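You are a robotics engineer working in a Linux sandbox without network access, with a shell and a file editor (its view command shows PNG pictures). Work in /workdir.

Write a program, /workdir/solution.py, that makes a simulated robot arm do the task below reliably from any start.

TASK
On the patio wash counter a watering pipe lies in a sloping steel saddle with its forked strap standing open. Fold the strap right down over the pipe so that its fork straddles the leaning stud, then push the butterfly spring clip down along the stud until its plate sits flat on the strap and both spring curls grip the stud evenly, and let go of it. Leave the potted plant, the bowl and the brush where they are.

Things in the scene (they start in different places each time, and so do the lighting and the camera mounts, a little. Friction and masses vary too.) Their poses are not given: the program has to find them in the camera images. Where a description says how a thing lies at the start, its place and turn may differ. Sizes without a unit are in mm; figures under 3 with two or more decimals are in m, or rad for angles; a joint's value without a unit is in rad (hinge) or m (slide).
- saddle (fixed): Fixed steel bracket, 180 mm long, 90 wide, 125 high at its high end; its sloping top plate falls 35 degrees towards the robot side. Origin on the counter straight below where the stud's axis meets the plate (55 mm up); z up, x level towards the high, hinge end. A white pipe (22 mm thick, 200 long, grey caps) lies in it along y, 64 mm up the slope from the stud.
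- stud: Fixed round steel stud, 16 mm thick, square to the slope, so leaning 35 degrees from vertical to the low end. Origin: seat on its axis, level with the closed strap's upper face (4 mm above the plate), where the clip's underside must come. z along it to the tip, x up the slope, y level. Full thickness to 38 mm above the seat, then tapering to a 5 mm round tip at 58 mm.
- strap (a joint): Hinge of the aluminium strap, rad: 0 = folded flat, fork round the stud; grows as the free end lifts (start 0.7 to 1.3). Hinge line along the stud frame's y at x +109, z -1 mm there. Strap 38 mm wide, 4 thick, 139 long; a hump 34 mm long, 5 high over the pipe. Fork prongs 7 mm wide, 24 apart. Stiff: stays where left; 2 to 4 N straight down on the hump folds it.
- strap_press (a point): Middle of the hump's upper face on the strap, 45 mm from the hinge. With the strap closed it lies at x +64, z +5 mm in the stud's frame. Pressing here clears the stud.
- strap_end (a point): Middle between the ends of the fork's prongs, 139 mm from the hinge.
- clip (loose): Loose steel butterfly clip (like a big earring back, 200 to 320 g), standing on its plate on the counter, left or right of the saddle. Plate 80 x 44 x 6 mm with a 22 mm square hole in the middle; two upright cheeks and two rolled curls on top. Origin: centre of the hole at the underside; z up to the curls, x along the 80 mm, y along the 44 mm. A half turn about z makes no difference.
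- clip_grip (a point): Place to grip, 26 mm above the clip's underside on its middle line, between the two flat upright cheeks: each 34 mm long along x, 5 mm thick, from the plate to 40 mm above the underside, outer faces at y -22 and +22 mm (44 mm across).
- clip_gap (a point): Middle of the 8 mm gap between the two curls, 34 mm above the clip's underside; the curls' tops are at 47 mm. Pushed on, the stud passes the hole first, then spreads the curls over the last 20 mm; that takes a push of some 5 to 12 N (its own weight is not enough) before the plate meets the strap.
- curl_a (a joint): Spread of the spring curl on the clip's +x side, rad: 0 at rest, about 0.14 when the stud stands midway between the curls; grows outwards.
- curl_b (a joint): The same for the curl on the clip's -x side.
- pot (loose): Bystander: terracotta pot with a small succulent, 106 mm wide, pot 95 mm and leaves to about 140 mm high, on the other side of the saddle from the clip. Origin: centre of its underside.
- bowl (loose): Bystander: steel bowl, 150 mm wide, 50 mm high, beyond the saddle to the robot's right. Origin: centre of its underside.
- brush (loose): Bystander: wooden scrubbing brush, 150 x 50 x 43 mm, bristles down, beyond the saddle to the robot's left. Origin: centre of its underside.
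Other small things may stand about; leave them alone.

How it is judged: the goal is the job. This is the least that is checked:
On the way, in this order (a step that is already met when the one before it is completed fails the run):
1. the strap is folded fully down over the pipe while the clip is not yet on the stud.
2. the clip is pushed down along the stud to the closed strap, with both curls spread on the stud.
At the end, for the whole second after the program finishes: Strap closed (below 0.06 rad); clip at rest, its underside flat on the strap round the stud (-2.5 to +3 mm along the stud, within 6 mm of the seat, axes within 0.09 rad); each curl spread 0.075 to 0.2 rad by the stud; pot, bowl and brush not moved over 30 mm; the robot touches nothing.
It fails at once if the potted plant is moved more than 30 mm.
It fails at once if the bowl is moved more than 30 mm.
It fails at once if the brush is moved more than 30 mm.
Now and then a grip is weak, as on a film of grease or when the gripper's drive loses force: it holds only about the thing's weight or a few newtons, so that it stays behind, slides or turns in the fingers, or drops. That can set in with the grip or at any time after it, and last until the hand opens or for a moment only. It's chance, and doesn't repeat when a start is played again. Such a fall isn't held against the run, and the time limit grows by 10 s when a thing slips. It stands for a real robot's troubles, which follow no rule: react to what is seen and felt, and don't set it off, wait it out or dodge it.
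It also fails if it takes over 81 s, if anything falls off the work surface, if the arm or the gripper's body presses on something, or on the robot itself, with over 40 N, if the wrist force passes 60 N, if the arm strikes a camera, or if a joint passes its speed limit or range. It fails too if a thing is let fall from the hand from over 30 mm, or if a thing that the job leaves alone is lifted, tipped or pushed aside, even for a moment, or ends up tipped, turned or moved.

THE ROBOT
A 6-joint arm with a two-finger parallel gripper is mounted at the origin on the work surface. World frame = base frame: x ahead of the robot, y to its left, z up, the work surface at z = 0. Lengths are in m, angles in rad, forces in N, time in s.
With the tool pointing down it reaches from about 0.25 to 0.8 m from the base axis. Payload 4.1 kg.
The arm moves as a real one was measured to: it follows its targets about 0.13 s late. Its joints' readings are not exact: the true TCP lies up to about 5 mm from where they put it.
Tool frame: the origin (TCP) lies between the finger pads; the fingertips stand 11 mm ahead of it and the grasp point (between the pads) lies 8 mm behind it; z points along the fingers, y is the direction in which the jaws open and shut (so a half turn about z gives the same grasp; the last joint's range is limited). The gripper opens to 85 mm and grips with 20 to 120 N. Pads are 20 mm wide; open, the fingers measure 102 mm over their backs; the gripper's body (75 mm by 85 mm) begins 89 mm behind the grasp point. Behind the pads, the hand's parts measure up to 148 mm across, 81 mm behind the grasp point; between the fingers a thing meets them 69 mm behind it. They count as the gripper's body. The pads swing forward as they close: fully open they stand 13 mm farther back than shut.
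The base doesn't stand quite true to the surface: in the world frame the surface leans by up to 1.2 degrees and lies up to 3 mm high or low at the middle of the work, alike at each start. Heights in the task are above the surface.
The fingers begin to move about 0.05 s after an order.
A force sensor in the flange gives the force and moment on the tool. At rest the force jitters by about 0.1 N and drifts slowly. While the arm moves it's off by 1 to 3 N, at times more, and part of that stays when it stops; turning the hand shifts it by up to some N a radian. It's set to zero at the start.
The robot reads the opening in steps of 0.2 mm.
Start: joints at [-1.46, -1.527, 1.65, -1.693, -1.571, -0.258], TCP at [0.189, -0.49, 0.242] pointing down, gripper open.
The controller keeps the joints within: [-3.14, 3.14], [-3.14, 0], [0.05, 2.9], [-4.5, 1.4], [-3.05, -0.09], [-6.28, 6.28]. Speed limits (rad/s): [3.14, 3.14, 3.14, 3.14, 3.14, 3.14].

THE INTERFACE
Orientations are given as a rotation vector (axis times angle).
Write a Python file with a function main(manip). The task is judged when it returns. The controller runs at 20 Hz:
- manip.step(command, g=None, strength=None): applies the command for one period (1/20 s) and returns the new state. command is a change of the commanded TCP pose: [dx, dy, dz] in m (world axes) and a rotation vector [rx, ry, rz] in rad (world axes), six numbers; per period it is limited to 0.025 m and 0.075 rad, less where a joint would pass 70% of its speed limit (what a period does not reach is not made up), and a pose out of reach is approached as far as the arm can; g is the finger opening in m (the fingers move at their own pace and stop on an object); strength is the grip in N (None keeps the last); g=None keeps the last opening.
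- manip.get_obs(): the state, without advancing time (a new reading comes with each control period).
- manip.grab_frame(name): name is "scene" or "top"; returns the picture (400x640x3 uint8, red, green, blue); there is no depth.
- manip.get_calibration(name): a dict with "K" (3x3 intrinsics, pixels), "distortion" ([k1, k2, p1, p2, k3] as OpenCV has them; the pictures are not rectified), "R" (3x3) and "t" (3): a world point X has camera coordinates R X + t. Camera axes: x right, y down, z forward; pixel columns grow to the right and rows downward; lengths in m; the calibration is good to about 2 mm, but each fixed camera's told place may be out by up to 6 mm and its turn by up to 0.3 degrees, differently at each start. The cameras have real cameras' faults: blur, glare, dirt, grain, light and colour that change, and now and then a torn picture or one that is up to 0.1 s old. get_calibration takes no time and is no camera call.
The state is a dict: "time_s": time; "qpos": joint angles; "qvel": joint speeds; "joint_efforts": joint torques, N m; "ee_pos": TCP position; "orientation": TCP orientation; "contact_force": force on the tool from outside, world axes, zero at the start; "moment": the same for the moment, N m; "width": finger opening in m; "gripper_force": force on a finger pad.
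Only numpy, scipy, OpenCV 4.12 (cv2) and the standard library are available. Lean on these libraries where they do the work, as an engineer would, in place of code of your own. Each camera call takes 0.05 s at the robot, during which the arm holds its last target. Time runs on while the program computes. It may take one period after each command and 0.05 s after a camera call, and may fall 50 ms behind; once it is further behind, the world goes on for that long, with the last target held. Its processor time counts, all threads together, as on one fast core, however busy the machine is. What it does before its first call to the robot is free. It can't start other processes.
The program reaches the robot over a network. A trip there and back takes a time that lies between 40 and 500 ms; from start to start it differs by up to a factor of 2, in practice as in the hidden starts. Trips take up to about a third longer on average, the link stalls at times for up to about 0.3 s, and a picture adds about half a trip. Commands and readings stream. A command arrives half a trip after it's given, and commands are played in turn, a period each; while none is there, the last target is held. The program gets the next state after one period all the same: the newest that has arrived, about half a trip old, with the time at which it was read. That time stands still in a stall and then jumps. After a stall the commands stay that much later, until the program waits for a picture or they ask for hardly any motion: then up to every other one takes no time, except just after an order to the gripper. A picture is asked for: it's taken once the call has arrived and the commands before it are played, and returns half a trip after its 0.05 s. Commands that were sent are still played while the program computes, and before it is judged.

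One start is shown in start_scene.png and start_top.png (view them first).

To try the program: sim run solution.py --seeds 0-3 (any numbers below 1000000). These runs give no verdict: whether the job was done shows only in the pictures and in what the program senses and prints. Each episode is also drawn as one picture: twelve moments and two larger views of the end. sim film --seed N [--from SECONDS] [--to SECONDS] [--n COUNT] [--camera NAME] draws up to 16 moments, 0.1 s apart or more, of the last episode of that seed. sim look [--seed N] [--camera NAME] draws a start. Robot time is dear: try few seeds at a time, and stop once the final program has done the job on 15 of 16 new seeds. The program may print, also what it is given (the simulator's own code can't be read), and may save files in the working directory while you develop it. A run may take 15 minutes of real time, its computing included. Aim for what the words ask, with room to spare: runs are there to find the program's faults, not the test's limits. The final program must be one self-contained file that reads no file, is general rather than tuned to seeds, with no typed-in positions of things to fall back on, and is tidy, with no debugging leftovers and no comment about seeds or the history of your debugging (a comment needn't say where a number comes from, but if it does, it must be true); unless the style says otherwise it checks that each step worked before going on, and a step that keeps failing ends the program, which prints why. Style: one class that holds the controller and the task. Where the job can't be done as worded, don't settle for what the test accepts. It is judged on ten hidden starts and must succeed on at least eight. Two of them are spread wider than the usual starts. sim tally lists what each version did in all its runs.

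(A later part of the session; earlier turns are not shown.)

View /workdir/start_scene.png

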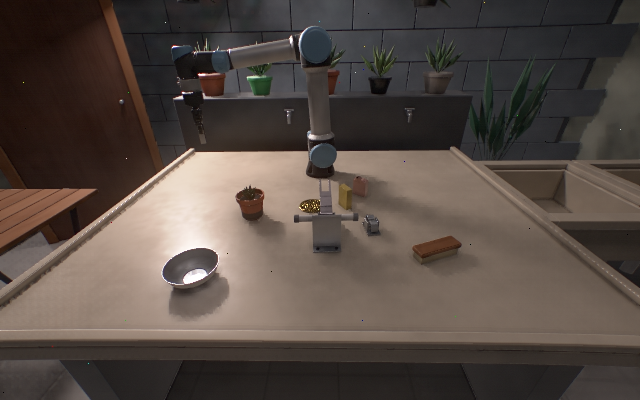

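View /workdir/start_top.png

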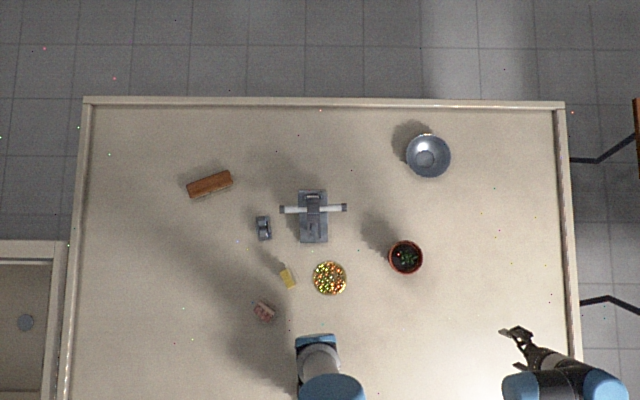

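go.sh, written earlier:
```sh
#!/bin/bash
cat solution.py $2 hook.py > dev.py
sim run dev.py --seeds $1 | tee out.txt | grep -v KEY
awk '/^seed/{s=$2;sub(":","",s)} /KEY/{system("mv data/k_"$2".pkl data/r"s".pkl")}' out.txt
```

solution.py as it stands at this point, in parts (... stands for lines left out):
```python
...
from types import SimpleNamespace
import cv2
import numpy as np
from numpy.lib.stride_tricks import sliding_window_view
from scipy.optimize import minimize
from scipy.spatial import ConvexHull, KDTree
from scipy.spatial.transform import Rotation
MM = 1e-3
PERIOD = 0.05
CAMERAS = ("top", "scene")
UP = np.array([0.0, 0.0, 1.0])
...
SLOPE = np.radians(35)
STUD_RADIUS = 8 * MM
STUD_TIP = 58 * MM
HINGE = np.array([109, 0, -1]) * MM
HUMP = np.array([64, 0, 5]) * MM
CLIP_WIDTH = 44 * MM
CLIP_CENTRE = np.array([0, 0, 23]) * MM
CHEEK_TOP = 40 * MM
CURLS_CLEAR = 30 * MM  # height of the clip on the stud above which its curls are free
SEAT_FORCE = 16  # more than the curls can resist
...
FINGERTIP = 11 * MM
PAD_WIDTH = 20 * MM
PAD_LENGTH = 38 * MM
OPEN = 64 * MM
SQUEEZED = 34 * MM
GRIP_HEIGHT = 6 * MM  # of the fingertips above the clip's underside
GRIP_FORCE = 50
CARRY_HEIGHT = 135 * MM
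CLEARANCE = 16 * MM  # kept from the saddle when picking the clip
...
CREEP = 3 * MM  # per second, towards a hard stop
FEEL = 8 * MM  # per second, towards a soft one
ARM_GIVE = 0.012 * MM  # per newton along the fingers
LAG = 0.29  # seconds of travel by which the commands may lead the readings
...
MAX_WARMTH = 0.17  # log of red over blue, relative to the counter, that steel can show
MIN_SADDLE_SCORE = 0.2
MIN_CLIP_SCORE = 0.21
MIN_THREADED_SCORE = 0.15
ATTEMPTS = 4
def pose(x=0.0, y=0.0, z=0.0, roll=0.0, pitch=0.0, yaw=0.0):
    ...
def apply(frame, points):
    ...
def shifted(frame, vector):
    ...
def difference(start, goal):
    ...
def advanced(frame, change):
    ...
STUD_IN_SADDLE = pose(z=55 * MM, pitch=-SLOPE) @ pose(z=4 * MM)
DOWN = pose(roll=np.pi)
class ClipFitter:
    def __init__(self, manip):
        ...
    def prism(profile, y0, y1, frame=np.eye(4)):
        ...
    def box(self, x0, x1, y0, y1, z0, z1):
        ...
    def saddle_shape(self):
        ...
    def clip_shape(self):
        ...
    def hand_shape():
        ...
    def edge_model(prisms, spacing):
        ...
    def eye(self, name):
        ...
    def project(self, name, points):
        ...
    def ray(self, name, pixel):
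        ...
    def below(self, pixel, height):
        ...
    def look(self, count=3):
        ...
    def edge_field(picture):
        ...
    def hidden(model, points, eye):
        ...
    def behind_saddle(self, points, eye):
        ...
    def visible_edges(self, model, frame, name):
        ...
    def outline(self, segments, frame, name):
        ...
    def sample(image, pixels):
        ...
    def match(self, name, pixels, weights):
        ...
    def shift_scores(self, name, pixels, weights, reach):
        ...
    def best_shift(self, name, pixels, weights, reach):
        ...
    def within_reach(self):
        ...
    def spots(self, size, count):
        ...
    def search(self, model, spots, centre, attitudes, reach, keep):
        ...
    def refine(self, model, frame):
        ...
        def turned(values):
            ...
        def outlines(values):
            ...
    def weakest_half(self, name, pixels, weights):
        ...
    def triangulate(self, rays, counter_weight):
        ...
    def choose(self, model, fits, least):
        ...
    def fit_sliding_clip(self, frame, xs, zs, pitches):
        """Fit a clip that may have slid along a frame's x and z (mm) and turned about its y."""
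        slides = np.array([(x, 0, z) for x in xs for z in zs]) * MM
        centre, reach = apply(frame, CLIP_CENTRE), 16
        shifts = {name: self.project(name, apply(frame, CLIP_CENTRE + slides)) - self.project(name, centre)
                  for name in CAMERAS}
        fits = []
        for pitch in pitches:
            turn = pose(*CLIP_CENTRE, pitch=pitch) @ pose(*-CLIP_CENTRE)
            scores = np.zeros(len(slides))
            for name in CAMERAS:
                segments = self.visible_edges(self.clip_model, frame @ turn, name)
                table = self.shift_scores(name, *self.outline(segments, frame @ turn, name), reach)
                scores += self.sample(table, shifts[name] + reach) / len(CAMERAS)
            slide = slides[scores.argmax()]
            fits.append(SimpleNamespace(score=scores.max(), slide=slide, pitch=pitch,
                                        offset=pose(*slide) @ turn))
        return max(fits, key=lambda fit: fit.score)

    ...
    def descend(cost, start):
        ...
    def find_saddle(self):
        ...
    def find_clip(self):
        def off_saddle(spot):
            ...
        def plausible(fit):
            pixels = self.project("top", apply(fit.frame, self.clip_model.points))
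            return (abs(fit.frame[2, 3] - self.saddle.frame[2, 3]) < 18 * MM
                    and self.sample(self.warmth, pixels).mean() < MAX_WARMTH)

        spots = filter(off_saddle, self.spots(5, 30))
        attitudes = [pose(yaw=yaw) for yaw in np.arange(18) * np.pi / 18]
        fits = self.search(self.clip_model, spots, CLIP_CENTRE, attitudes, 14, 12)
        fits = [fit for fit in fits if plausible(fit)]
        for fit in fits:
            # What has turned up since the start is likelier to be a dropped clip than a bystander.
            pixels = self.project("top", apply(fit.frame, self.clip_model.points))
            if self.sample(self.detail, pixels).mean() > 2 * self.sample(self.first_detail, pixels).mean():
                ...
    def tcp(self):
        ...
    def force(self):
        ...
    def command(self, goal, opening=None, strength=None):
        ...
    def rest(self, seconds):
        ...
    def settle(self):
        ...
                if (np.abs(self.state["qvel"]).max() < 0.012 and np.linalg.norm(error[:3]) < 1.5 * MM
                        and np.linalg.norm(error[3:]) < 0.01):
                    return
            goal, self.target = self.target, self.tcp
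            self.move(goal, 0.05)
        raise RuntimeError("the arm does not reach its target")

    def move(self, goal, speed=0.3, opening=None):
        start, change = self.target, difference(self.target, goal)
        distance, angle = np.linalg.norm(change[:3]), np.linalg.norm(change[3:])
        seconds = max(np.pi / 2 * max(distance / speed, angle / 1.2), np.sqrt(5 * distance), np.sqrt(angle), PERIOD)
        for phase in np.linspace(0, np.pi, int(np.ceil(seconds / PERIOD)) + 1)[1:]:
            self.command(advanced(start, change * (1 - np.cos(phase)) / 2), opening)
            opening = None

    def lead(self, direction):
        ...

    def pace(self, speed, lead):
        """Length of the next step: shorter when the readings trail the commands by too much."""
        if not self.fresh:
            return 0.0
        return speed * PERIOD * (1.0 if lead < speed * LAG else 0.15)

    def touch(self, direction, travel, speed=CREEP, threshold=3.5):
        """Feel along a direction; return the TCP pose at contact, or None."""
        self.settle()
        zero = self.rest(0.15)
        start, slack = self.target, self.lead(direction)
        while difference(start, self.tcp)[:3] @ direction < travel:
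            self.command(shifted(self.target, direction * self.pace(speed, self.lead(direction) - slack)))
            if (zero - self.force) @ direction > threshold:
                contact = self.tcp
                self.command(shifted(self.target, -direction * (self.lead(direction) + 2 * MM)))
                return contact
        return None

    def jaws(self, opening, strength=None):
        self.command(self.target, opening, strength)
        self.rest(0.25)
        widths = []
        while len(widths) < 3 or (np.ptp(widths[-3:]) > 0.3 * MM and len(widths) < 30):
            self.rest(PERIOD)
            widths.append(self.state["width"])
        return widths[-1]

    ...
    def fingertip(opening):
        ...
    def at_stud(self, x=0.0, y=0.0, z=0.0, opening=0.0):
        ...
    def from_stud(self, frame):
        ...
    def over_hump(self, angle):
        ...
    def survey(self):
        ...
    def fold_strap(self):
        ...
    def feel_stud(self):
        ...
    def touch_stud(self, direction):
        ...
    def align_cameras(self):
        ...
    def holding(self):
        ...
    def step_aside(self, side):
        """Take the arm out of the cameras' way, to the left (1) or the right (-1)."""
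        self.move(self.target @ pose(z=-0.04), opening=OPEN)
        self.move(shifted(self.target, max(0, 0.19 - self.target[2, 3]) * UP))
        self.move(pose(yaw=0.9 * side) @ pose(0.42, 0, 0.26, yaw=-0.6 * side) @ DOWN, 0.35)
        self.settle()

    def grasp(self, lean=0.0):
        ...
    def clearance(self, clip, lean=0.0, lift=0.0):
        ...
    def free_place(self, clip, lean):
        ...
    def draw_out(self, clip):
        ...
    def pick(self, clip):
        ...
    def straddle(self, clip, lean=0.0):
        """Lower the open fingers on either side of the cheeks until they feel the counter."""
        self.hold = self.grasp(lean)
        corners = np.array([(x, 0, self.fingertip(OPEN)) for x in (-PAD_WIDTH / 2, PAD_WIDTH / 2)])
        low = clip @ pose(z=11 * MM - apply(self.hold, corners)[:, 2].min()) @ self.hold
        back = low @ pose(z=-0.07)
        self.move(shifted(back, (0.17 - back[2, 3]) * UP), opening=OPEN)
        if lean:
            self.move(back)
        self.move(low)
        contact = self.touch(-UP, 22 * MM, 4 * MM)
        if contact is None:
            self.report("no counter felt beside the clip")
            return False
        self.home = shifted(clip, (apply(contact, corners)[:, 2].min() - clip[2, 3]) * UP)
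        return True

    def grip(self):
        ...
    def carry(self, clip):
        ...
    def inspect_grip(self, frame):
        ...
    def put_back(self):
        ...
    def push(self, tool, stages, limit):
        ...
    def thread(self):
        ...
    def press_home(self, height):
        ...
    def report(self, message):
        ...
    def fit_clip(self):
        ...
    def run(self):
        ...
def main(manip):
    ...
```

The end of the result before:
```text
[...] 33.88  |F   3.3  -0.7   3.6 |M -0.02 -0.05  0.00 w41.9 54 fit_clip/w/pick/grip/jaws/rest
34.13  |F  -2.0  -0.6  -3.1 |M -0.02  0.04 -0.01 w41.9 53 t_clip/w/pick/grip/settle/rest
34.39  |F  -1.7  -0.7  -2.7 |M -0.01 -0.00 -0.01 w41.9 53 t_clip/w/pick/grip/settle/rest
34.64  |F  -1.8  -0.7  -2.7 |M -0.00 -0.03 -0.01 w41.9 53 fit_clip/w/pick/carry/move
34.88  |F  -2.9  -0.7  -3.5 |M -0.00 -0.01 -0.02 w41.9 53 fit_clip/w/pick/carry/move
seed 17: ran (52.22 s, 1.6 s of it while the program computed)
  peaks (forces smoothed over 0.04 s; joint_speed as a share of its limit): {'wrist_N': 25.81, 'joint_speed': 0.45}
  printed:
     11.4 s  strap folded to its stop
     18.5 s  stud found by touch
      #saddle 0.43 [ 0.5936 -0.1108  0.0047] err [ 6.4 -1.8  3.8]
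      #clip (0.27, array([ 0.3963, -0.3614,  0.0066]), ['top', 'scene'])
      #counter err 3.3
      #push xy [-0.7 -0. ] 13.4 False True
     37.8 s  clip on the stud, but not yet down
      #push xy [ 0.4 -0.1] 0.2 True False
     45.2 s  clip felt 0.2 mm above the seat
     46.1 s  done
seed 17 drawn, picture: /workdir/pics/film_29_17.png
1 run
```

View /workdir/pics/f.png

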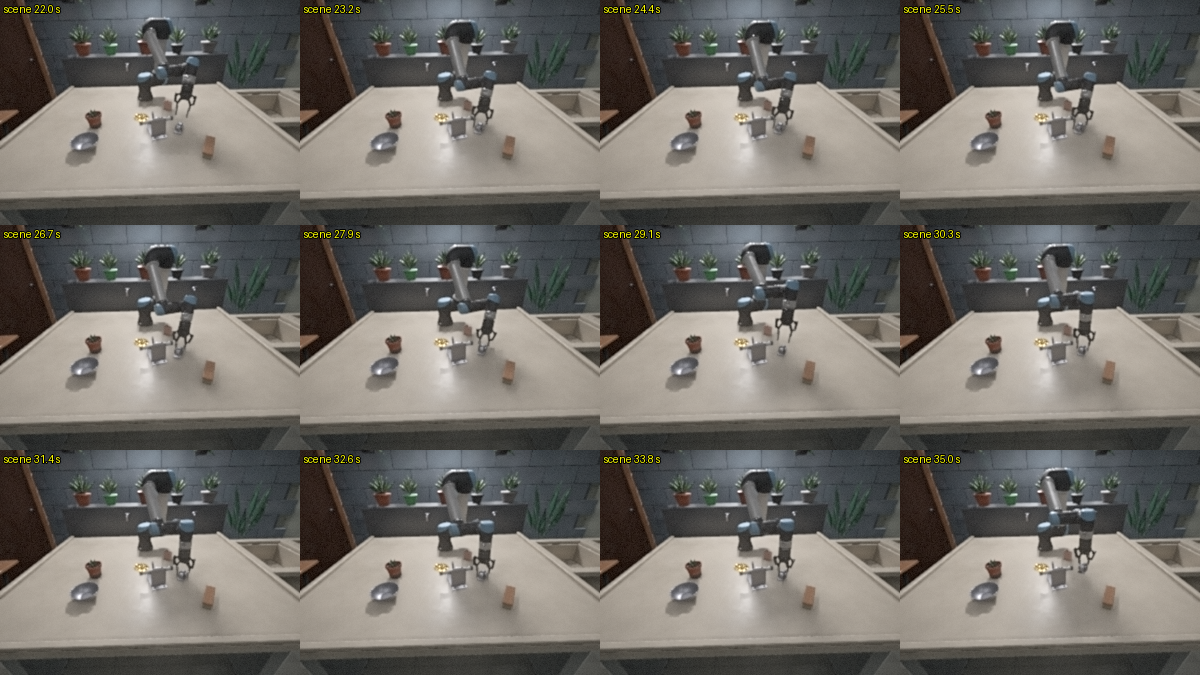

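```bash
cd /workdir; python3 - <<'E'
s=open('solution.py').read()
def sub(a,b,new):
    global s
    i=s.index(a);j=s.index(b,i);s=s[:i]+new+s[j:]
def rep(a,b):
    global s
    assert a in s,a
    s=s.replace(a,b)
sub('        seconds = max(np.pi','        for phase','''        cruising = np.pi / 2 * np.hypot(distance / speed, angle / 1.3)
        seconds = max(cruising, np.sqrt(5 * distance), np.sqrt(angle), PERIOD)
''')
rep('opening=None):\n        start, change','opening=None):\n        """Move in a straight line, starting and stopping smoothly."""\n        start, change')
rep('''        if lean:
            self.move(back)''','''        self.settle()
        if lean:
            self.move(back)''')
open('solution.py','w').write(s)
E
turn(){ cat > inj.py <<E
_st=ClipFitter.straddle;_gr=ClipFitter.grip;_k=[0]
def _s2(s,c,lean=0.0):
    _k[0]+=1
    return _st(s,c,$1 if _k[0]==1 else lean)
def _g2(s):
    r=_gr(s)
    if _k[0]==1: s.move(shifted(s.target,.03*UP)); s.hold=s.grasp()
    return r
ClipFitter.straddle=_s2;ClipFitter.grip=_g2
E
}
declare -f turn >> mk.sh
turn -0.27; ./go.sh 18 inj.py; turn -0.55; ./go.sh 19 inj.py
```

```text
seed 18: ran (73.55 s, 2.52 s of it while the program computed)
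  peaks (forces smoothed over 0.04 s; joint_speed as a share of its limit): {'wrist_N': 25.25, 'joint_speed': 0.48}
  printed:
     11.2 s  strap folded to its stop
     18.3 s  stud found by touch
      #saddle 0.41 [0.5496 0.0032 0.0036] err [ 1.5 -5.3  5. ]
      #clip (0.26, array([ 0.397 , -0.2715,  0.0061]), ['top', 'scene'])
      #counter err 2.0
     31.5 s  the clip has slid 1 mm and turned 0.40 rad in the fingers
     39.2 s  the clip is not seated; looking for it again
      #clip (0.28, array([ 0.3894, -0.2707,  0.0048]), ['top', 'scene'])
      #counter err 3.6
      #push xy [-0.2  0.2] 1.1 True False
     67.5 s  clip pushed down to the strap
      #push xy [0.4 0.1] -0.2 True False
     71.1 s  clip felt -0.2 mm above the seat
     72.1 s  done
seed 18 drawn, picture: /workdir/pics/film_30_18.png
1 run
seed 19: ran (75.69 s, 2.53 s of it while the program computed)
  peaks (forces smoothed over 0.04 s; joint_speed as a share of its limit): {'wrist_N': 24.8, 'joint_speed': 0.61}
  printed:
     13.3 s  strap folded to its stop
     20.7 s  stud found by touch
      #saddle 0.38 [0.5751 0.0699 0.0026] err [ 0.4 -5.9  0.7]
      #clip (0.31, array([ 0.4652, -0.1276,  0.0049]), ['top', 'scene'])
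      #counter err 0.8
     33.1 s  the clip has slid 6 mm and turned 0.64 rad in the fingers
     39.6 s  the clip is not seated; looking for it again
      #clip (0.32, array([ 0.4605, -0.1194,  0.0053]), ['top', 'scene'])
      #counter err 0.5
      #push xy [-0.5  0.2] 0.8 True False
     69.2 s  clip pushed down to the strap
      #push xy [0.3 0.1] -0.1 True False
     73.2 s  clip felt -0.1 mm above the seat
     74.2 s  done
seed 19 drawn, picture: /workdir/pics/film_31_19.png
1 run
```

```bash
cd /workdir; . mk.sh; turn -0.17; ./go.sh 20 inj.py; cat solution.py; awk 'length>105{print FILENAME": "FNR": "length}' solution.py
```

```text
seed 20: ran (54.55 s, 1.6 s of it while the program computed)
  peaks (forces smoothed over 0.04 s; joint_speed as a share of its limit): {'wrist_N': 27.61, 'joint_speed': 0.46}
  printed:
     11.8 s  strap folded to its stop
     19.9 s  stud found by touch
      #saddle 0.47 [0.5553 0.0413 0.0032] err [0.9 2.2 3.2]
      #clip (0.26, array([ 0.3965, -0.1588,  0.0051]), ['top', 'scene'])
      #counter err 1.2
      #push xy [-0.4 -0. ] 7.1 True False
     41.0 s  clip on the stud, but not yet down
      #push xy [ 0.4 -0.1] 0.0 True False
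     48.3 s  clip felt 0.0 mm above the seat
     49.3 s  done
seed 20 drawn, picture: /workdir/pics/film_32_20.png
1 run
"""Fold the forked strap over the pipe and push the butterfly clip onto the stud."""
from types import SimpleNamespace

import cv2
import numpy as np
from numpy.lib.stride_tricks import sliding_window_view
from scipy.optimize import minimize
from scipy.spatial import ConvexHull, KDTree
from scipy.spatial.transform import Rotation

MM = 1e-3
PERIOD = 0.05
CAMERAS = ("top", "scene")
UP = np.array([0.0, 0.0, 1.0])

# Parts; places along the stud and the slope are in the stud's frame.
SLOPE = np.radians(35)
STUD_RADIUS = 8 * MM
STUD_TIP = 58 * MM
HINGE = np.array([109, 0, -1]) * MM
HUMP = np.array([64, 0, 5]) * MM
CLIP_WIDTH = 44 * MM
CLIP_CENTRE = np.array([0, 0, 23]) * MM
CHEEK_TOP = 40 * MM
CURLS_CLEAR = 30 * MM  # height of the clip on the stud above which its curls are free
SEAT_FORCE = 16  # more than the curls can resist

# Hand.
FINGERTIP = 11 * MM
PAD_WIDTH = 20 * MM
PAD_LENGTH = 38 * MM
OPEN = 64 * MM
SQUEEZED = 34 * MM
GRIP_HEIGHT = 6 * MM  # of the fingertips above the clip's underside
GRIP_FORCE = 50
CARRY_HEIGHT = 135 * MM
CLEARANCE = 16 * MM  # kept from the saddle when picking the clip

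# Guarded moves. The arm is stiff along the fingers and much softer across them.
CREEP = 3 * MM  # per second, towards a hard stop
FEEL = 8 * MM  # per second, towards a soft one
ARM_GIVE = 0.012 * MM  # per newton along the fingers
LAG = 0.29  # seconds of travel by which the commands may lead the readings

# Vision.
MAX_WARMTH = 0.17  # log of red over blue, relative to the counter, that steel can show
MIN_SADDLE_SCORE = 0.2
MIN_CLIP_SCORE = 0.21
MIN_THREADED_SCORE = 0.15
ATTEMPTS = 4


def pose(x=0.0, y=0.0, z=0.0, roll=0.0, pitch=0.0, yaw=0.0):
    frame = np.eye(4)
    frame[:3, :3] = Rotation.from_euler("xyz", [roll, pitch, yaw]).as_matrix()
    frame[:3, 3] = x, y, z
    return frame


def apply(frame, points):
    return points @ frame[:3, :3].T + frame[:3, 3]


def shifted(frame, vector):
    return pose(*vector) @ frame


def difference(start, goal):
    """Shift and rotation vector, in world axes, that lead from one pose to another."""
    turn = Rotation.from_matrix(goal[:3, :3] @ start[:3, :3].T).as_rotvec()
    return np.r_[goal[:3, 3] - start[:3, 3], turn]


def advanced(frame, change):
    result = shifted(frame, change[:3])
    result[:3, :3] = Rotation.from_rotvec(change[3:]).as_matrix() @ frame[:3, :3]
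    return result


STUD_IN_SADDLE = pose(z=55 * MM, pitch=-SLOPE) @ pose(z=4 * MM)
DOWN = pose(roll=np.pi)


class ClipFitter:
    def __init__(self, manip):
        self.saddle_model = self.edge_model(self.saddle_shape(), 5 * MM)
        self.clip_model = self.edge_model(self.clip_shape(), 3.5 * MM)
        self.hand_points = self.hand_shape()
        self.manip = manip
        self.cameras = {name: dict(manip.get_calibration(name)) for name in CAMERAS}
        self.state = manip.get_obs()
        self.target = self.tcp  # commanded TCP pose
        self.fresh = True  # whether the last reading was a new one
        self.edges = self.warmth = self.detail = self.first_detail = None
        self.saddle = None  # its fit in the pictures
        self.stud = None  # its frame
        self.obstacles = None  # points on the saddle and the stud
        self.home = None  # frame of the clip where it was picked up
        self.hold = None  # TCP pose in the held clip's frame
        self.grip_width = None
        self.slipped = False

    # ---- Shapes

    @staticmethod
    def prism(profile, y0, y1, frame=np.eye(4)):
        """Corners of the two ends of a convex x-z profile drawn out along y (given in mm)."""
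        return [apply(frame, np.array([(x, y, z) for x, z in profile]) * MM) for y in (y0, y1)]

    def box(self, x0, x1, y0, y1, z0, z1):
        return self.prism([(x0, z0), (x1, z0), (x1, z1), (x0, z1)], y0, y1)

    def saddle_shape(self):
        wedge = [(-54, 0), (98, 0)] + [(x, 55 + x * np.tan(SLOPE)) for x in (98, -54)]
        parts = [self.prism(wedge, -45, 45), self.box(98, 124, -45, 45, 0, 4)]
        angles = np.arange(12) * np.pi / 6
        for radius, y0, y1 in ((13, -104, -88), (11, -88, 88), (13, 88, 104)):
            ring = [(64 + radius * np.cos(a), -10 + radius * np.sin(a)) for a in angles]
            parts.append(self.prism(ring, y0, y1, STUD_IN_SADDLE))
        return parts

    def clip_shape(self):
        curl = [(24, 6), (37, 19), (35, 35), (29, 43.5), (20, 47), (9, 44), (4, 34), (8, 22)]
        parts = [self.box(-40, 40, -22, 22, 0, 6)]
        for side in (-1, 1):
            parts.append(self.box(-17, 17, 17 * side, 22 * side, 6, 40))
            parts.append(self.prism([(side * x, z) for x, z in curl], -13, 13))
        return parts

    @staticmethod
    def hand_shape():
        """Points that fill the open fingers and ring the gripper's body, in the tool frame."""
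        points = []
        for back in range(-5, 110, 10):
            reach = np.interp(back, [30, 50, 89, 110], [41, 56, 74, 68])
            depth = np.interp(back, [30, 40], [10, 18])
            points += [(x, side * y, -back) for x in (-depth, 0, depth)
                       for y in np.linspace(32, reach, 4) for side in (-1, 1)]
        points += [(38 * np.cos(a), 43 * np.sin(a), -back)
                   for a in np.arange(20) * np.pi / 10 for back in range(97, 170, 12)]
        return np.array(points) * MM

    @staticmethod
    def edge_model(prisms, spacing):
        """Points along the prisms' edges, with the faces that decide whether they are seen."""
        rows, hulls = [], []
        for near, far in prisms:
            planes = np.unique(ConvexHull(np.vstack([near, far])).equations.round(7), axis=0)
            hulls.append(planes)
            ends = np.vstack([far, np.roll(near, 1, 0), np.roll(far, 1, 0)])
            for a, b in zip(np.vstack([near, near, far]), ends):
                length = np.linalg.norm(b - a)
                faces = planes[np.argsort(abs(planes @ [*(a + b) / 2, 1]))[:2], :3]
                count = max(1, round(length / spacing))
                rows += [(a + (b - a) * (i + 0.5) / count, (b - a) / length, *faces)
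                         for i in range(count)]
        points, tangents, left, right = np.array(rows).transpose(1, 0, 2)
        return SimpleNamespace(points=points, tangents=tangents, left=left, right=right,
                               sharp=(left * right).sum(1) < 0.6, planes=np.vstack(hulls),
                               starts=np.cumsum([0] + [len(h) for h in hulls[:-1]]))

    # ---- Vision

    def eye(self, name):
        return -self.cameras[name]["R"].T @ self.cameras[name]["t"]

    def project(self, name, points):
        cam = self.cameras[name]
        local = np.reshape(points, (-1, 3)) @ cam["R"].T + cam["t"]
        return cv2.projectPoints(local, np.zeros(3), np.zeros(3), cam["K"], cam["distortion"])[0][:, 0]

    def ray(self, name, pixel):
        cam = self.cameras[name]
        flat = cv2.undistortPoints(np.array([[pixel]], float), cam["K"], cam["distortion"])
        direction = cam["R"].T @ np.append(flat, 1)
        return direction / np.linalg.norm(direction)

    def below(self, pixel, height):
        """The point at this height that the top camera sees at a pixel."""
        eye, ray = self.eye("top"), self.ray("top", pixel)
        return eye + ray * (height - eye[2]) / ray[2]

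    def look(self, count=3):
        """Take pictures; keep their edges and, for the top one, its colour and amount of detail."""
        pictures = {}
        for name in CAMERAS:
            frames = np.sort([self.manip.grab_frame(name) for _ in range(count)], axis=0)
            pictures[name] = np.log(frames[count // 2].astype(np.float32) + 12)
        self.edges = {name: self.edge_field(picture) for name, picture in pictures.items()}
        top = cv2.medianBlur(pictures["top"], 3)
        warmth = cv2.GaussianBlur(top[..., 0] - top[..., 2], (0, 0), 3)
        self.warmth = warmth - np.median(warmth[self.within_reach()])
        self.detail = abs(top - cv2.GaussianBlur(top, (0, 0), 2)).sum(2)

    @staticmethod
    def edge_field(picture):
        """Edges as complex numbers at twice the gradient's angle, so that their polarity drops out."""
        red, green, blue = cv2.split(picture)
        channels = (red + green + blue) / 3, 2.5 * cv2.GaussianBlur(red - blue, (0, 0), 0.7)
        gradients = [cv2.Scharr(c, -1, 1, 0) + 1j * cv2.Scharr(c, -1, 0, 1) for c in channels]
        size = np.sqrt(sum(abs(g) ** 2 for g in gradients)) + 1e-5
        contrast = size + cv2.GaussianBlur(size, (0, 0), 5) + 1.5 * np.median(size)
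        return (sum(g ** 2 for g in gradients) / size / contrast).astype(np.complex64)

    @staticmethod
    def hidden(model, points, eye):
        """Which points the model's prisms hide from an eye, all given in the model's frame."""
        outside = points @ model.planes[:, :3].T + model.planes[:, 3] + 0.1 * MM
        rate = (eye - points) @ model.planes[:, :3].T + 1e-12
        enter = np.maximum.reduceat(np.where(rate < 0, -outside / rate, 0), model.starts, axis=1)
        leave = np.minimum.reduceat(np.where(rate > 0, -outside / rate, 1), model.starts, axis=1)
        return (enter < leave).any(1)

    def behind_saddle(self, points, eye):
        if self.saddle is None:
            return np.zeros(len(points), bool)
        inverse = np.linalg.inv(self.saddle.frame)
        return self.hidden(self.saddle_model, apply(inverse, points), apply(inverse, eye))

    def visible_edges(self, model, frame, name):
        """Starts, followed by ends, of short segments along the edges that a camera sees."""
        eye = apply(np.linalg.inv(frame), self.eye(name))
        left, right = (((eye - model.points) * face).sum(1) > 0 for face in (model.left, model.right))
        index = np.flatnonzero((left ^ right) | (left & right & model.sharp))
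        index = index[~self.hidden(model, model.points[index], eye)]
        return np.vstack([model.points[index], model.points[index] + model.tangents[index] * MM])

    def outline(self, segments, frame, name):
        """Pixels of edge segments and the weights that reward image edges running along them."""
        pixels, ahead = np.split(self.project(name, apply(frame, segments)), 2)
        along = (ahead - pixels) @ [1, -1j]
        return pixels, (-along ** 2 / (abs(along) + 1e-9) / abs(along).sum()).astype(np.complex64)

    @staticmethod
    def sample(image, pixels):
        return cv2.remap(image, pixels[None].astype(np.float32), None, cv2.INTER_CUBIC)[0]

    def match(self, name, pixels, weights):
        samples = self.sample(self.edges[name][..., None].view(np.float32), pixels)
        return float((samples.view(np.complex64).ravel() @ weights).real)

    def shift_scores(self, name, pixels, weights, reach):
        """Match of an outline for every whole-pixel shift up to reach."""
        windows = sliding_window_view(self.edges[name], (2 * reach + 1,) * 2)
        u, v = (np.rint(pixels).astype(int) - reach).T
        inside = (u >= 0) & (v >= 0) & (u < windows.shape[1]) & (v < windows.shape[0])
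        return np.einsum("n,nij->ij", weights[inside], windows[v[inside], u[inside]]).real.copy()

    def best_shift(self, name, pixels, weights, reach):
        _, score, _, place = cv2.minMaxLoc(self.shift_scores(name, pixels, weights, reach))
        return score, np.array(place, float) - reach

    def within_reach(self):
        """Mask of the top picture's pixels that show counter the arm can reach."""
        angles = np.linspace(-1.3, 1.3, 20)
        arc = np.c_[np.cos(angles), np.sin(angles), np.zeros(20)]
        border = self.project("top", np.vstack([0.22 * arc, 0.85 * arc[::-1]])).astype(np.int32)
        return cv2.fillPoly(np.zeros(self.edges["top"].shape, np.uint8), [border], 1) > 0

    def spots(self, size, count):
        """Pixels of the top picture where something of about this size stands out."""
        blobs = cv2.GaussianBlur(np.sqrt(self.detail), (0, 0), size)
        peaks = blobs == cv2.dilate(blobs, np.ones((11, 11)))
        v, u = np.nonzero(peaks & self.within_reach() & (self.warmth < MAX_WARMTH))
        return [np.array([u[i], v[i]]) for i in np.argsort(-blobs[v, u])[:count]]

    def search(self, model, spots, centre, attitudes, reach, keep):
        """Likely fits of a model whose centre lies near one of the top picture's spots."""
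        found = []
        for spot in spots:
            for attitude in attitudes:
                middle = apply(attitude, centre)
                frame = shifted(attitude, self.below(spot, middle[2]) - middle)
                outline = self.outline(self.visible_edges(model, frame, "top"), frame, "top")
                score, shift = self.best_shift("top", *outline, reach)
                found.append((score, shifted(attitude, self.below(spot + shift, middle[2]) - middle)))
        found.sort(key=lambda item: -item[0])
        return [self.refine(model, frame) for _, frame in found[:keep]]

    def refine(self, model, frame):
        """Fit the turn about the vertical and, as the cameras disagree a little, a shift for each."""
        views = {}
        for name in CAMERAS:
            segments = self.visible_edges(model, frame, name)
            starts = np.split(apply(frame, segments), 2)[0]
            seen = np.tile(~self.behind_saddle(starts, self.eye(name)), 2)
            if seen.mean() > 0.5:
                views[name] = segments[seen]
        if "top" not in views:
            return SimpleNamespace(score=0.0, frame=frame)

        def turned(values):
            return advanced(frame, np.r_[np.zeros(5), 0.05 * values[-1]])

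        def outlines(values):
            candidate = turned(values)
            for (name, segments), shift in zip(views.items(), values[:-1].reshape(-1, 2)):
                pixels, weights = self.outline(segments, candidate, name)
                yield name, pixels + shift, weights

        start = np.zeros(2 * len(views) + 1)
        start[:-1] = np.ravel([self.best_shift(*outline, 6)[1] for outline in outlines(start)])
        simplex = np.vstack([start, start + 0.8 * np.eye(len(start))])
        best = minimize(lambda values: -np.mean([self.match(*outline) for outline in outlines(values)]),
                        start, method="Nelder-Mead",
                        options=dict(initial_simplex=simplex, xatol=0.04, fatol=1e-3))
< truncated lines 322-495 >
...self.stud), frame[:3, 3])

    def over_hump(self, angle):
        """Tool pose that brings the strap to an angle: upright at first, then leaning with the strap."""
        rise = max(angle - SLOPE, 0)
        hump = self.stud @ pose(*HINGE, pitch=angle) @ pose(*HUMP - HINGE) @ pose(z=27 * MM * rise)
        return hump @ pose(pitch=-rise) @ pose(z=FINGERTIP) @ DOWN

    def survey(self):
        for _ in range(ATTEMPTS):
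            self.look()
            self.saddle = self.find_saddle()
            if self.saddle:
                self.saddle.frame[:3, 3] = self.triangulate(self.saddle.rays, counter_weight=1.0)
                self.stud = self.saddle.frame @ STUD_IN_SADDLE
                self.first_detail = self.detail
                return
        raise RuntimeError("the saddle is not to be seen")

    def fold_strap(self):
        """Press the hump down to its stop, which also tells the height of the seat."""
        angles = np.arange(1.35, 0.35, -0.035)
        self.move(shifted(self.over_hump(angles[0]), 0.07 * UP), 0.45, opening=0)
        self.move(self.over_hump(angles[0]), 0.15)
        for angle in angles:
            self.command(self.over_hump(angle))
        self.move(self.at_stud(*HUMP + 14 * MM * UP))
        contact = self.touch(-self.stud[:3, 2], 28 * MM, CREEP, threshold=8)
        if contact is None:
            raise RuntimeError("the strap does not come to a stop on the saddle")
        self.stud = self.stud @ pose(z=self.from_stud(contact)[2] - FINGERTIP - HUMP[2])
        self.report("strap folded to its stop")

    def feel_stud(self):
        """Find the stud's axis with the pads' edges, then with one pad's face."""
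        height, reach = 19 * MM, PAD_WIDTH / 2 + STUD_RADIUS
        self.move(self.at_stud(HUMP[0] - 5 * MM, 0, height), opening=4 * MM)
        self.move(self.at_stud(reach + 14 * MM, 0, height))
        self.stud = self.stud @ pose(x=self.touch_stud(-self.stud[:3, 0])[0] - reach)
        self.move(self.at_stud(reach + 6 * MM, 0, height))
        play = self.jaws(CLIP_WIDTH, 20) / 2 - STUD_RADIUS
        self.move(self.at_stud(0, 0, height, CLIP_WIDTH))
        self.stud = self.stud @ pose(y=self.touch_stud(self.stud[:3, 1])[1] - play)
        self.move(self.at_stud(0, 5 * MM, height, CLIP_WIDTH))
        self.move(self.at_stud(z=0.1))
        self.saddle.frame = self.stud @ np.linalg.inv(STUD_IN_SADDLE)
        axis = apply(self.stud, np.outer(np.linspace(0, STUD_TIP, 12), UP))
        self.obstacles = KDTree(np.vstack([apply(self.saddle.frame, self.saddle_model.points), axis]))
        self.report("stud found by touch")

    def touch_stud(self, direction):
        contact = self.touch(direction, 30 * MM, FEEL)
        if contact is None:
            raise RuntimeError("the stud is not where the cameras show it")
        return self.from_stud(shifted(contact, -0.3 * MM * direction))

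    def align_cameras(self):
        """Shift each camera so that it shows the saddle where the fingers found it."""
        for name, cam in self.cameras.items():
            ray, offset = self.saddle.rays[name], self.saddle.frame[:3, 3] - self.eye(name)
            cam["t"] = cam["t"] - cam["R"] @ (offset - ray * (offset @ ray))

    # ---- Clip

    def holding(self):
        return abs(self.state["width"] - CLIP_WIDTH) < 5 * MM

    def step_aside(self, side):
        """Take the arm out of the cameras' way, to the left (1) or the right (-1)."""
        self.move(self.target @ pose(z=-0.04), opening=OPEN)
        self.move(shifted(self.target, max(0, 0.19 - self.target[2, 3]) * UP))
        self.move(pose(yaw=0.9 * side) @ pose(0.42, 0, 0.26, yaw=-0.6 * side) @ DOWN, 0.35)
        self.settle()

    def grasp(self, lean=0.0):
        """TCP pose in the clip's frame for a grip on the cheeks, leaning about the pads' middle."""
        middle = pose(z=GRIP_HEIGHT + PAD_LENGTH / 2, pitch=lean)
        return middle @ pose(z=self.fingertip(CLIP_WIDTH) - PAD_LENGTH / 2) @ DOWN

    def clearance(self, clip, lean=0.0, lift=0.0):
        """Least distance from the saddle of the hand at a clip, and of the clip as it is lifted."""
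        points = [apply(self.grasp(lean), self.hand_points)]
        points += [self.clip_model.points[::3] + z * UP for z in np.arange(5 * MM, lift + 6 * MM, 30 * MM)]
        return self.obstacles.query(apply(clip, np.vstack(points)), distance_upper_bound=0.05)[0].min()

    def free_place(self, clip, lean):
        """A bare spot nearby to which the leaning hand can draw the clip, to lift it from there."""
        tightest = min(self.clearance(clip, lean) - MM, CLEARANCE)
        angles = np.arange(16) * np.pi / 8
        directions = np.c_[np.cos(angles), np.sin(angles), np.zeros(16)]
        options = []
        for direction in directions:
            for distance in np.arange(20, 101, 10) * MM:
                place = shifted(clip, distance * direction)
                if self.clearance(place, lean) < tightest:
                    break
                if self.clearance(place, lift=CARRY_HEIGHT) > CLEARANCE + 5 * MM:
                    ahead = place[:3, 3] + 55 * MM * directions[directions @ direction > 0.1]
                    clutter = self.sample(self.detail, self.project("top", ahead + 20 * MM * UP)).mean()
                    options.append((distance * (clutter + np.median(self.detail)), place))
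                    break
        if not options:
            raise RuntimeError("there is no room to draw the clip away from the saddle")
        return min(options, key=lambda option: option[0])[1]

    def draw_out(self, clip):
        """Move a clip that stands too near the saddle; return its new frame, or None if it slipped."""
        leans = sorted(np.arange(-7, 8) * 0.1, key=abs)
        lean = max(leans, key=lambda angle: min(self.clearance(clip, angle), CLEARANCE))
        if self.clearance(clip, lean) < 5 * MM:
            raise RuntimeError("the clip lies too near the saddle for the fingers")
        place = self.free_place(clip, lean)
        if not (self.straddle(clip, lean) and self.grip()):
            return None
        self.move(shifted(self.target, place[:3, 3] - clip[:3, 3]), 0.12)
        self.settle()
        slipped = self.slipped
        if not slipped:
            self.move(shifted(self.target, -3.5 * MM * UP))
            self.rest(0.1)
        self.jaws(OPEN)
        self.report("clip drawn away from the saddle")
        return None if slipped else place

    def pick(self, clip):
        if clip[:3, 0] @ self.stud[:3, 0] < 0:
            clip = clip @ pose(yaw=np.pi)
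        if self.clearance(clip, lift=CARRY_HEIGHT) < CLEARANCE:
            clip = self.draw_out(clip)
        return (clip is not None and self.straddle(clip) and self.grip()
                and self.carry(shifted(self.home, CARRY_HEIGHT * UP)))

    def straddle(self, clip, lean=0.0):
        """Lower the open fingers on either side of the cheeks until they feel the counter."""
        self.hold = self.grasp(lean)
        corners = np.array([(x, 0, self.fingertip(OPEN)) for x in (-PAD_WIDTH / 2, PAD_WIDTH / 2)])
        low = clip @ pose(z=11 * MM - apply(self.hold, corners)[:, 2].min()) @ self.hold
        back = low @ pose(z=-0.07)
        self.move(shifted(back, (0.17 - back[2, 3]) * UP), opening=OPEN)
        self.settle()
        if lean:
            self.move(back)
        self.move(low)
        contact = self.touch(-UP, 22 * MM, 4 * MM)
        if contact is None:
            self.report("no counter felt beside the clip")
            return False
        self.home = shifted(clip, (apply(contact, corners)[:, 2].min() - clip[2, 3]) * UP)
        return True

    def grip(self):
        """Close on the cheeks and try the grip just off the counter; grip again if it gives."""
        for _ in range(3):
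            self.move(self.home @ self.hold)
            self.rest(0.1)
            self.grip_width = self.jaws(SQUEEZED, GRIP_FORCE)
            if not self.holding():
                self.report("the fingers did not close on the cheeks")
                break
            self.move(shifted(self.target, 7 * MM * UP))
            self.settle()
            if not self.slipped:
                return True
            self.report("the grip is weak")
            self.jaws(OPEN)
        self.jaws(OPEN)
        return False

    def carry(self, clip):
        self.move(clip @ self.hold)
        return self.holding()

    def inspect_grip(self, frame):
        """Correct the hold for how the clip is seen to lie against a frame; return its turn."""
        self.settle()
        self.look(1)
        steady = self.fit_sliding_clip(frame, range(-8, 9), range(-2, 2), [0.0])
        moved = self.fit_sliding_clip(frame, range(-22, 9), range(-32, 3), np.arange(-3, 11) * 0.08)
        self.rest(PERIOD)
        if moved.score < steady.score + (0.01 if self.slipped else 0.04):
            # This view and the one the clip was picked by are about equally good.
            self.hold = pose(x=-steady.slide[0] / 2) @ self.hold
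            return 0.0
        self.slipped = True
        self.hold = np.linalg.inv(moved.offset) @ self.hold
        self.report(f"the clip has slid {np.linalg.norm(moved.slide) / MM:.0f} mm "
                    f"and turned {moved.pitch:.2f} rad in the fingers")
        return moved.pitch

    def put_back(self):
        """Set the clip down where it was taken from, to grip it afresh."""
        tool = self.home @ DOWN
        hanging = apply(tool @ np.linalg.inv(self.hold), self.clip_model.points)
        self.move(shifted(self.target, 0.03 * UP))
        self.move(shifted(tool, 0.17 * UP))
        if self.holding():
            self.move(shifted(tool, (self.home[2, 3] - hanging[:, 2].min() + 10 * MM) * UP))
            self.touch(-UP, 12 * MM, 4 * MM)
        self.jaws(OPEN)

    def push(self, tool, stages, limit):
        """Go down along the stud, giving way to side forces, until the push passes a limit.

        tool is the TCP's pose at height zero; each stage is a height to reach and a speed.
        Returns the height reached and whether a stop was met. A clip that has slipped may meet
        the strap early, so it is pushed only until its curls hold the stud.
        """
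        self.settle()
        zero = self.rest(0.15)
        axes = self.stud[:3, :3]
        slack = self.lead(-axes[:, 2])
        deadline = self.state["time_s"] + 20
        resisted = 0.0
        while True:
            height = difference(tool, self.tcp)[:3] @ axes[:, 2]
            load = (self.force - zero) @ axes
            side, lead = np.linalg.norm(load[:2]), self.lead(-axes[:, 2]) - slack
            speeds = [speed for end, speed in stages if height > end]
            far_enough = self.slipped and (resisted > 9 * MM or height < 10 * MM or not self.holding())
            if load[2] > limit or side > 20 or far_enough or not speeds or self.state["time_s"] > deadline:
                self.command(shifted(self.target, axes[:, 2] * (lead + 0.2 * MM)))
                return height, load[2] > limit
            give = np.clip(0.35 * (load[:2] - np.clip(load[:2], -1, 1)), -4, 4) * MM * PERIOD
            step = self.pace(speeds[0] if side < 4 else CREEP, lead - max(load[2], 0) * ARM_GIVE)
            resisted += step if load[2] > 2.5 else 0
            self.command(shifted(self.target, axes @ [*give * self.fresh, -step]))

    def thread(self):
        """Push the clip onto the stud and let go; return its height there, or None if it is not on."""
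        above = self.stud @ pose(z=STUD_TIP + 32 * MM)
        if not self.carry(above):
            return None
        turn = self.inspect_grip(above)
        if not self.holding():
            return None
        if abs(turn) > 0.35:
            self.put_back()
            return None
        lean = pose(pitch=turn - np.clip(turn, -0.25, 0.2))
        self.move(self.stud @ pose(z=STUD_TIP + (9 if self.slipped else 4) * MM) @ lean @ self.hold)
        stages = [(STUD_TIP - MM, 4 * MM), (CURLS_CLEAR + 3 * MM, 15 * MM), (7 * MM, FEEL), (-3 * MM, CREEP)]
        height, stopped = self.push(self.stud @ lean @ self.hold, stages, SEAT_FORCE)
        if not self.holding():
            return None
        if height > STUD_TIP - 15 * MM:
            self.report("the hole missed the stud")
            self.move(above @ lean @ self.hold)
            self.put_back()
            return None
        seated = stopped and not self.slipped and height < 4 * MM
        self.report("clip pushed down to the strap" if seated else "clip on the stud, but not yet down")
        self.jaws(OPEN)
        return 0.0 if seated else CURLS_CLEAR

    def press_home(self, height):
        """Press on the cheeks' tops with the fingertips, whose height then shows if the clip is seated."""
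        self.move(self.at_stud(z=CHEEK_TOP + height + 4 * MM, opening=SQUEEZED))
        self.rest(0.15)
        self.jaws(SQUEEZED, 20)
        stages = [(5 * MM, FEEL), (-3 * MM, CREEP)]
        height, stopped = self.push(self.at_stud(z=CHEEK_TOP, opening=SQUEEZED), stages, SEAT_FORCE)
        self.report(f"clip felt {height / MM:.1f} mm above the seat" if stopped else "clip not felt on the stud")
        self.move(self.at_stud(z=0.1))
        return stopped and abs(height) < 1.5 * MM

    # ---- Task

    def report(self, message):
        print(f"{self.state['time_s']:5.1f} s  {message}")

    def fit_clip(self):
        """One try at seating the clip from wherever the last pictures show it."""
        clip = self.find_clip()
        if clip:
            height = self.thread() if self.pick(clip.frame) else None
            return height is not None and self.press_home(height)
        threaded = self.fit_sliding_clip(self.stud, range(-6, 5), range(0, 32), np.arange(-3, 3) * 0.08)
        if threaded.score > MIN_THREADED_SCORE:
            self.move(self.at_stud(z=0.11))
            return self.press_home(CURLS_CLEAR)
        self.report("the clip is seen neither standing on the counter nor on the stud")
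        return False

    def run(self):
        self.survey()
        self.fold_strap()
        self.feel_stud()
        self.align_cameras()
        side = 1
        for _ in range(ATTEMPTS):
            self.home = None
            if self.fit_clip():
                self.settle()
                self.report("done")
                return
            self.report("the clip is not seated; looking for it again")
            side = -side if self.home is None else np.sign(self.stud[1, 3] - self.home[1, 3])
            self.step_aside(side)
            self.look()
        raise RuntimeError(f"the clip could not be seated in {ATTEMPTS} tries")


def main(manip):
    fitter = ClipFitter(manip)
    try:
        fitter.run()
    except RuntimeError as reason:
        fitter.report(f"giving up: {reason}")
solution.py: 335: 107
solution.py: 379: 107
solution.py: 452: 106
solution.py: 562: 107
solution.py: 699: 107
solution.py: 720: 109
solution.py: 735: 107
solution.py: 741: 113
```

```bash
cd /workdir; python3 - <<'E'
s=open('solution.py').read()
def rep(a,b):
    global s
    assert a in s,a
    s=s.replace(a,b)
rep('"""Fold the forked strap over the pipe and push the butterfly clip onto the stud."""','''"""Fold the forked strap over the pipe and push the butterfly clip onto the stud.

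The saddle and the clip are found by fitting edge models to both cameras' pictures. Folding the
strap and touching the stud then place the seat in the arm's own readings, which also corrects the
cameras. The clip is pushed on while the hand gives way to side forces, so that its curls share the
stud evenly, and a last press with the fingertips checks that it is down. Frames are 4x4 matrices.
"""''')
rep('class ClipFitter:\n','class ClipFitter:\n    """The arm\'s controller, its use of the cameras, and the steps of the task."""\n\n')
rep('ATTEMPTS = 4\n','');rep('CAMERAS = (','ATTEMPTS = 4\nCAMERAS = (')
rep('def push(self, tool, stages, limit)','def push(self, tool, stages)');rep('stages, SEAT_FORCE)','stages)')
rep('until the push passes a limit.','until a firm stop is met.')
rep('''            far_enough = self.slipped and (resisted > 9 * MM or height < 10 * MM or not self.holding())
            if load[2] > limit or side > 20 or far_enough or not speeds or self.state["time_s"] > deadline:
''','''            stopped = load[2] > SEAT_FORCE
            stuck = side > 20 or self.state["time_s"] > deadline
            enough = self.slipped and (resisted > 9 * MM or height < 10 * MM or not self.holding())
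            if stopped or stuck or enough or not speeds:
''')
rep('return height, load[2] > limit','return height, stopped')
rep('np.clip(load[:2], -1, 1)','np.clip(load[:2], -0.6, 0.6)')
rep('''4 * MM), (CURLS_CLEAR + 3 * MM, 15 * MM), (7 * MM''','''4 * MM), (CURLS_CLEAR + 3 * MM, 15 * MM),
                  (7 * MM''')
rep('''above the seat" if stopped else "clip not''','''above the seat" if stopped
                    else "clip not''')
rep('''        points += [self.clip_model.points[::3] + z * UP for z in np.arange(5 * MM, lift + 6 * MM, 30 * MM)]''','''        heights = np.arange(5 * MM, lift + 6 * MM, 30 * MM)
        points += [self.clip_model.points[::3] + height * UP for height in heights]''')
rep('''        centre, reach = apply(frame, CLIP_CENTRE), 16
        shifts = {name: self.project(name, apply(frame, CLIP_CENTRE + slides)) - self.project(name, centre)
                  for name in CAMERAS}''','''        centre, centres, reach = apply(frame, CLIP_CENTRE), apply(frame, CLIP_CENTRE + slides), 16
        shifts = {name: self.project(name, centres) - self.project(name, centre) for name in CAMERAS}''')
rep('self.sample(self.detail, pixels).mean() > 2 * self.sample(self.first_detail, pixels).mean()','self.sample(self.detail - 2 * self.first_detail, pixels).mean() > 0')
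rep('''            self.command(shifted(self.target, direction * self.pace(speed, self.lead(direction) - slack)))''','''            step = self.pace(speed, self.lead(direction) - slack)
            self.command(shifted(self.target, direction * step))''')
rep('''            self.look()
            self.saddle =''','''            self.look(5)
            self.saddle =''')
rep('travel, speed=CREEP,','travel, speed,')
rep('''    def carry(self, clip):
        self.move(clip @ self.hold)
''','''    def carry(self, clip):
        self.move(clip @ self.hold)
        if not self.holding():
            self.report("the clip has slipped out of the fingers")
''')
rep('    def jaws(self, opening, strength=None):\n','    def jaws(self, opening, strength=None):\n        """Move the fingers and return the opening at which they come to rest."""\n')
rep('    def pick(self, clip):\n','    def pick(self, clip):\n        """Take the clip by its cheeks and lift it; return whether it is in the hand."""\n')
open('solution.py','w').write(s)
E
cat > inj.py <<'E'
_pu=ClipFitter.push
def _p2(s,tool,stages):
    if len(stages)==2: return _pu(s,tool,stages)
    s.settle();z=s.rest(.3)
    _pu(s,tool,stages[:3]+[(3.5*MM,CREEP)]);T=s.target
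    for d in(0,.75,1.5,.75,0,-.75,-1.5,-.75,0):
        s.move(shifted(T,s.stud[:3,0]*d*MM));s.rest(.4);f=s.rest(.2);print('  #',d,s.from_stud(s.tcp)[0].round(5)*1e3,((f-z)@s.stud[:3,:3]).round(1))
    return _pu(s,tool,stages)
ClipFitter.push=_p2
E
./go.sh 120 inj.py
```

```text
seed 120: ran (75.29 s, 2.52 s of it while the program computed)
  peaks (forces smoothed over 0.04 s; joint_speed as a share of its limit): {'wrist_N': 29.03, 'joint_speed': 0.43}
  printed:
     13.4 s  strap folded to its stop
     22.1 s  stud found by touch
      #saddle 0.42 [0.4867 0.0381 0.0036] err [1.2 3.7 3.9]
      #clip None
      #push xy [-0.  0.] -3.0 False False
     31.4 s  clip not felt on the stud
     31.9 s  the clip is not seated; looking for it again
      #clip (0.25, array([ 0.4345, -0.2401,  0.0076]), ['top', 'scene'])
     45.2 s  the grip is weak
      #counter err 0.2
      # 0 -0.92 [ 0.7 -0.2 -2.9]
      # 0.75 -0.3 [-1.1  0.2 -1.1]
      # 1.5 0.35 [-2.  -0.1 -0.8]
      # 0.75 -0.08 [ 0.5 -0.  -1.6]
      # 0 -0.65 [ 1.5  0.1 -0.4]
      # -0.75 -1.27 [ 2.7  0.2 -0.8]
      # -1.5 -1.91 [ 3.5  0.3 -1.1]
      # -0.75 -1.51 [0.8 0.2 0.3]
      # 0 -0.92 [ 0.  -0.  -0.9]
      #push xy [-0.3 -0. ] 1.3 True False
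     69.1 s  clip pushed down to the strap
      #push xy [ 0.3 -0.2] 0.1 True False
     72.7 s  clip felt 0.1 mm above the seat
     73.8 s  done
seed 120 drawn, picture: /workdir/pics/film_33_120.png
1 run
```

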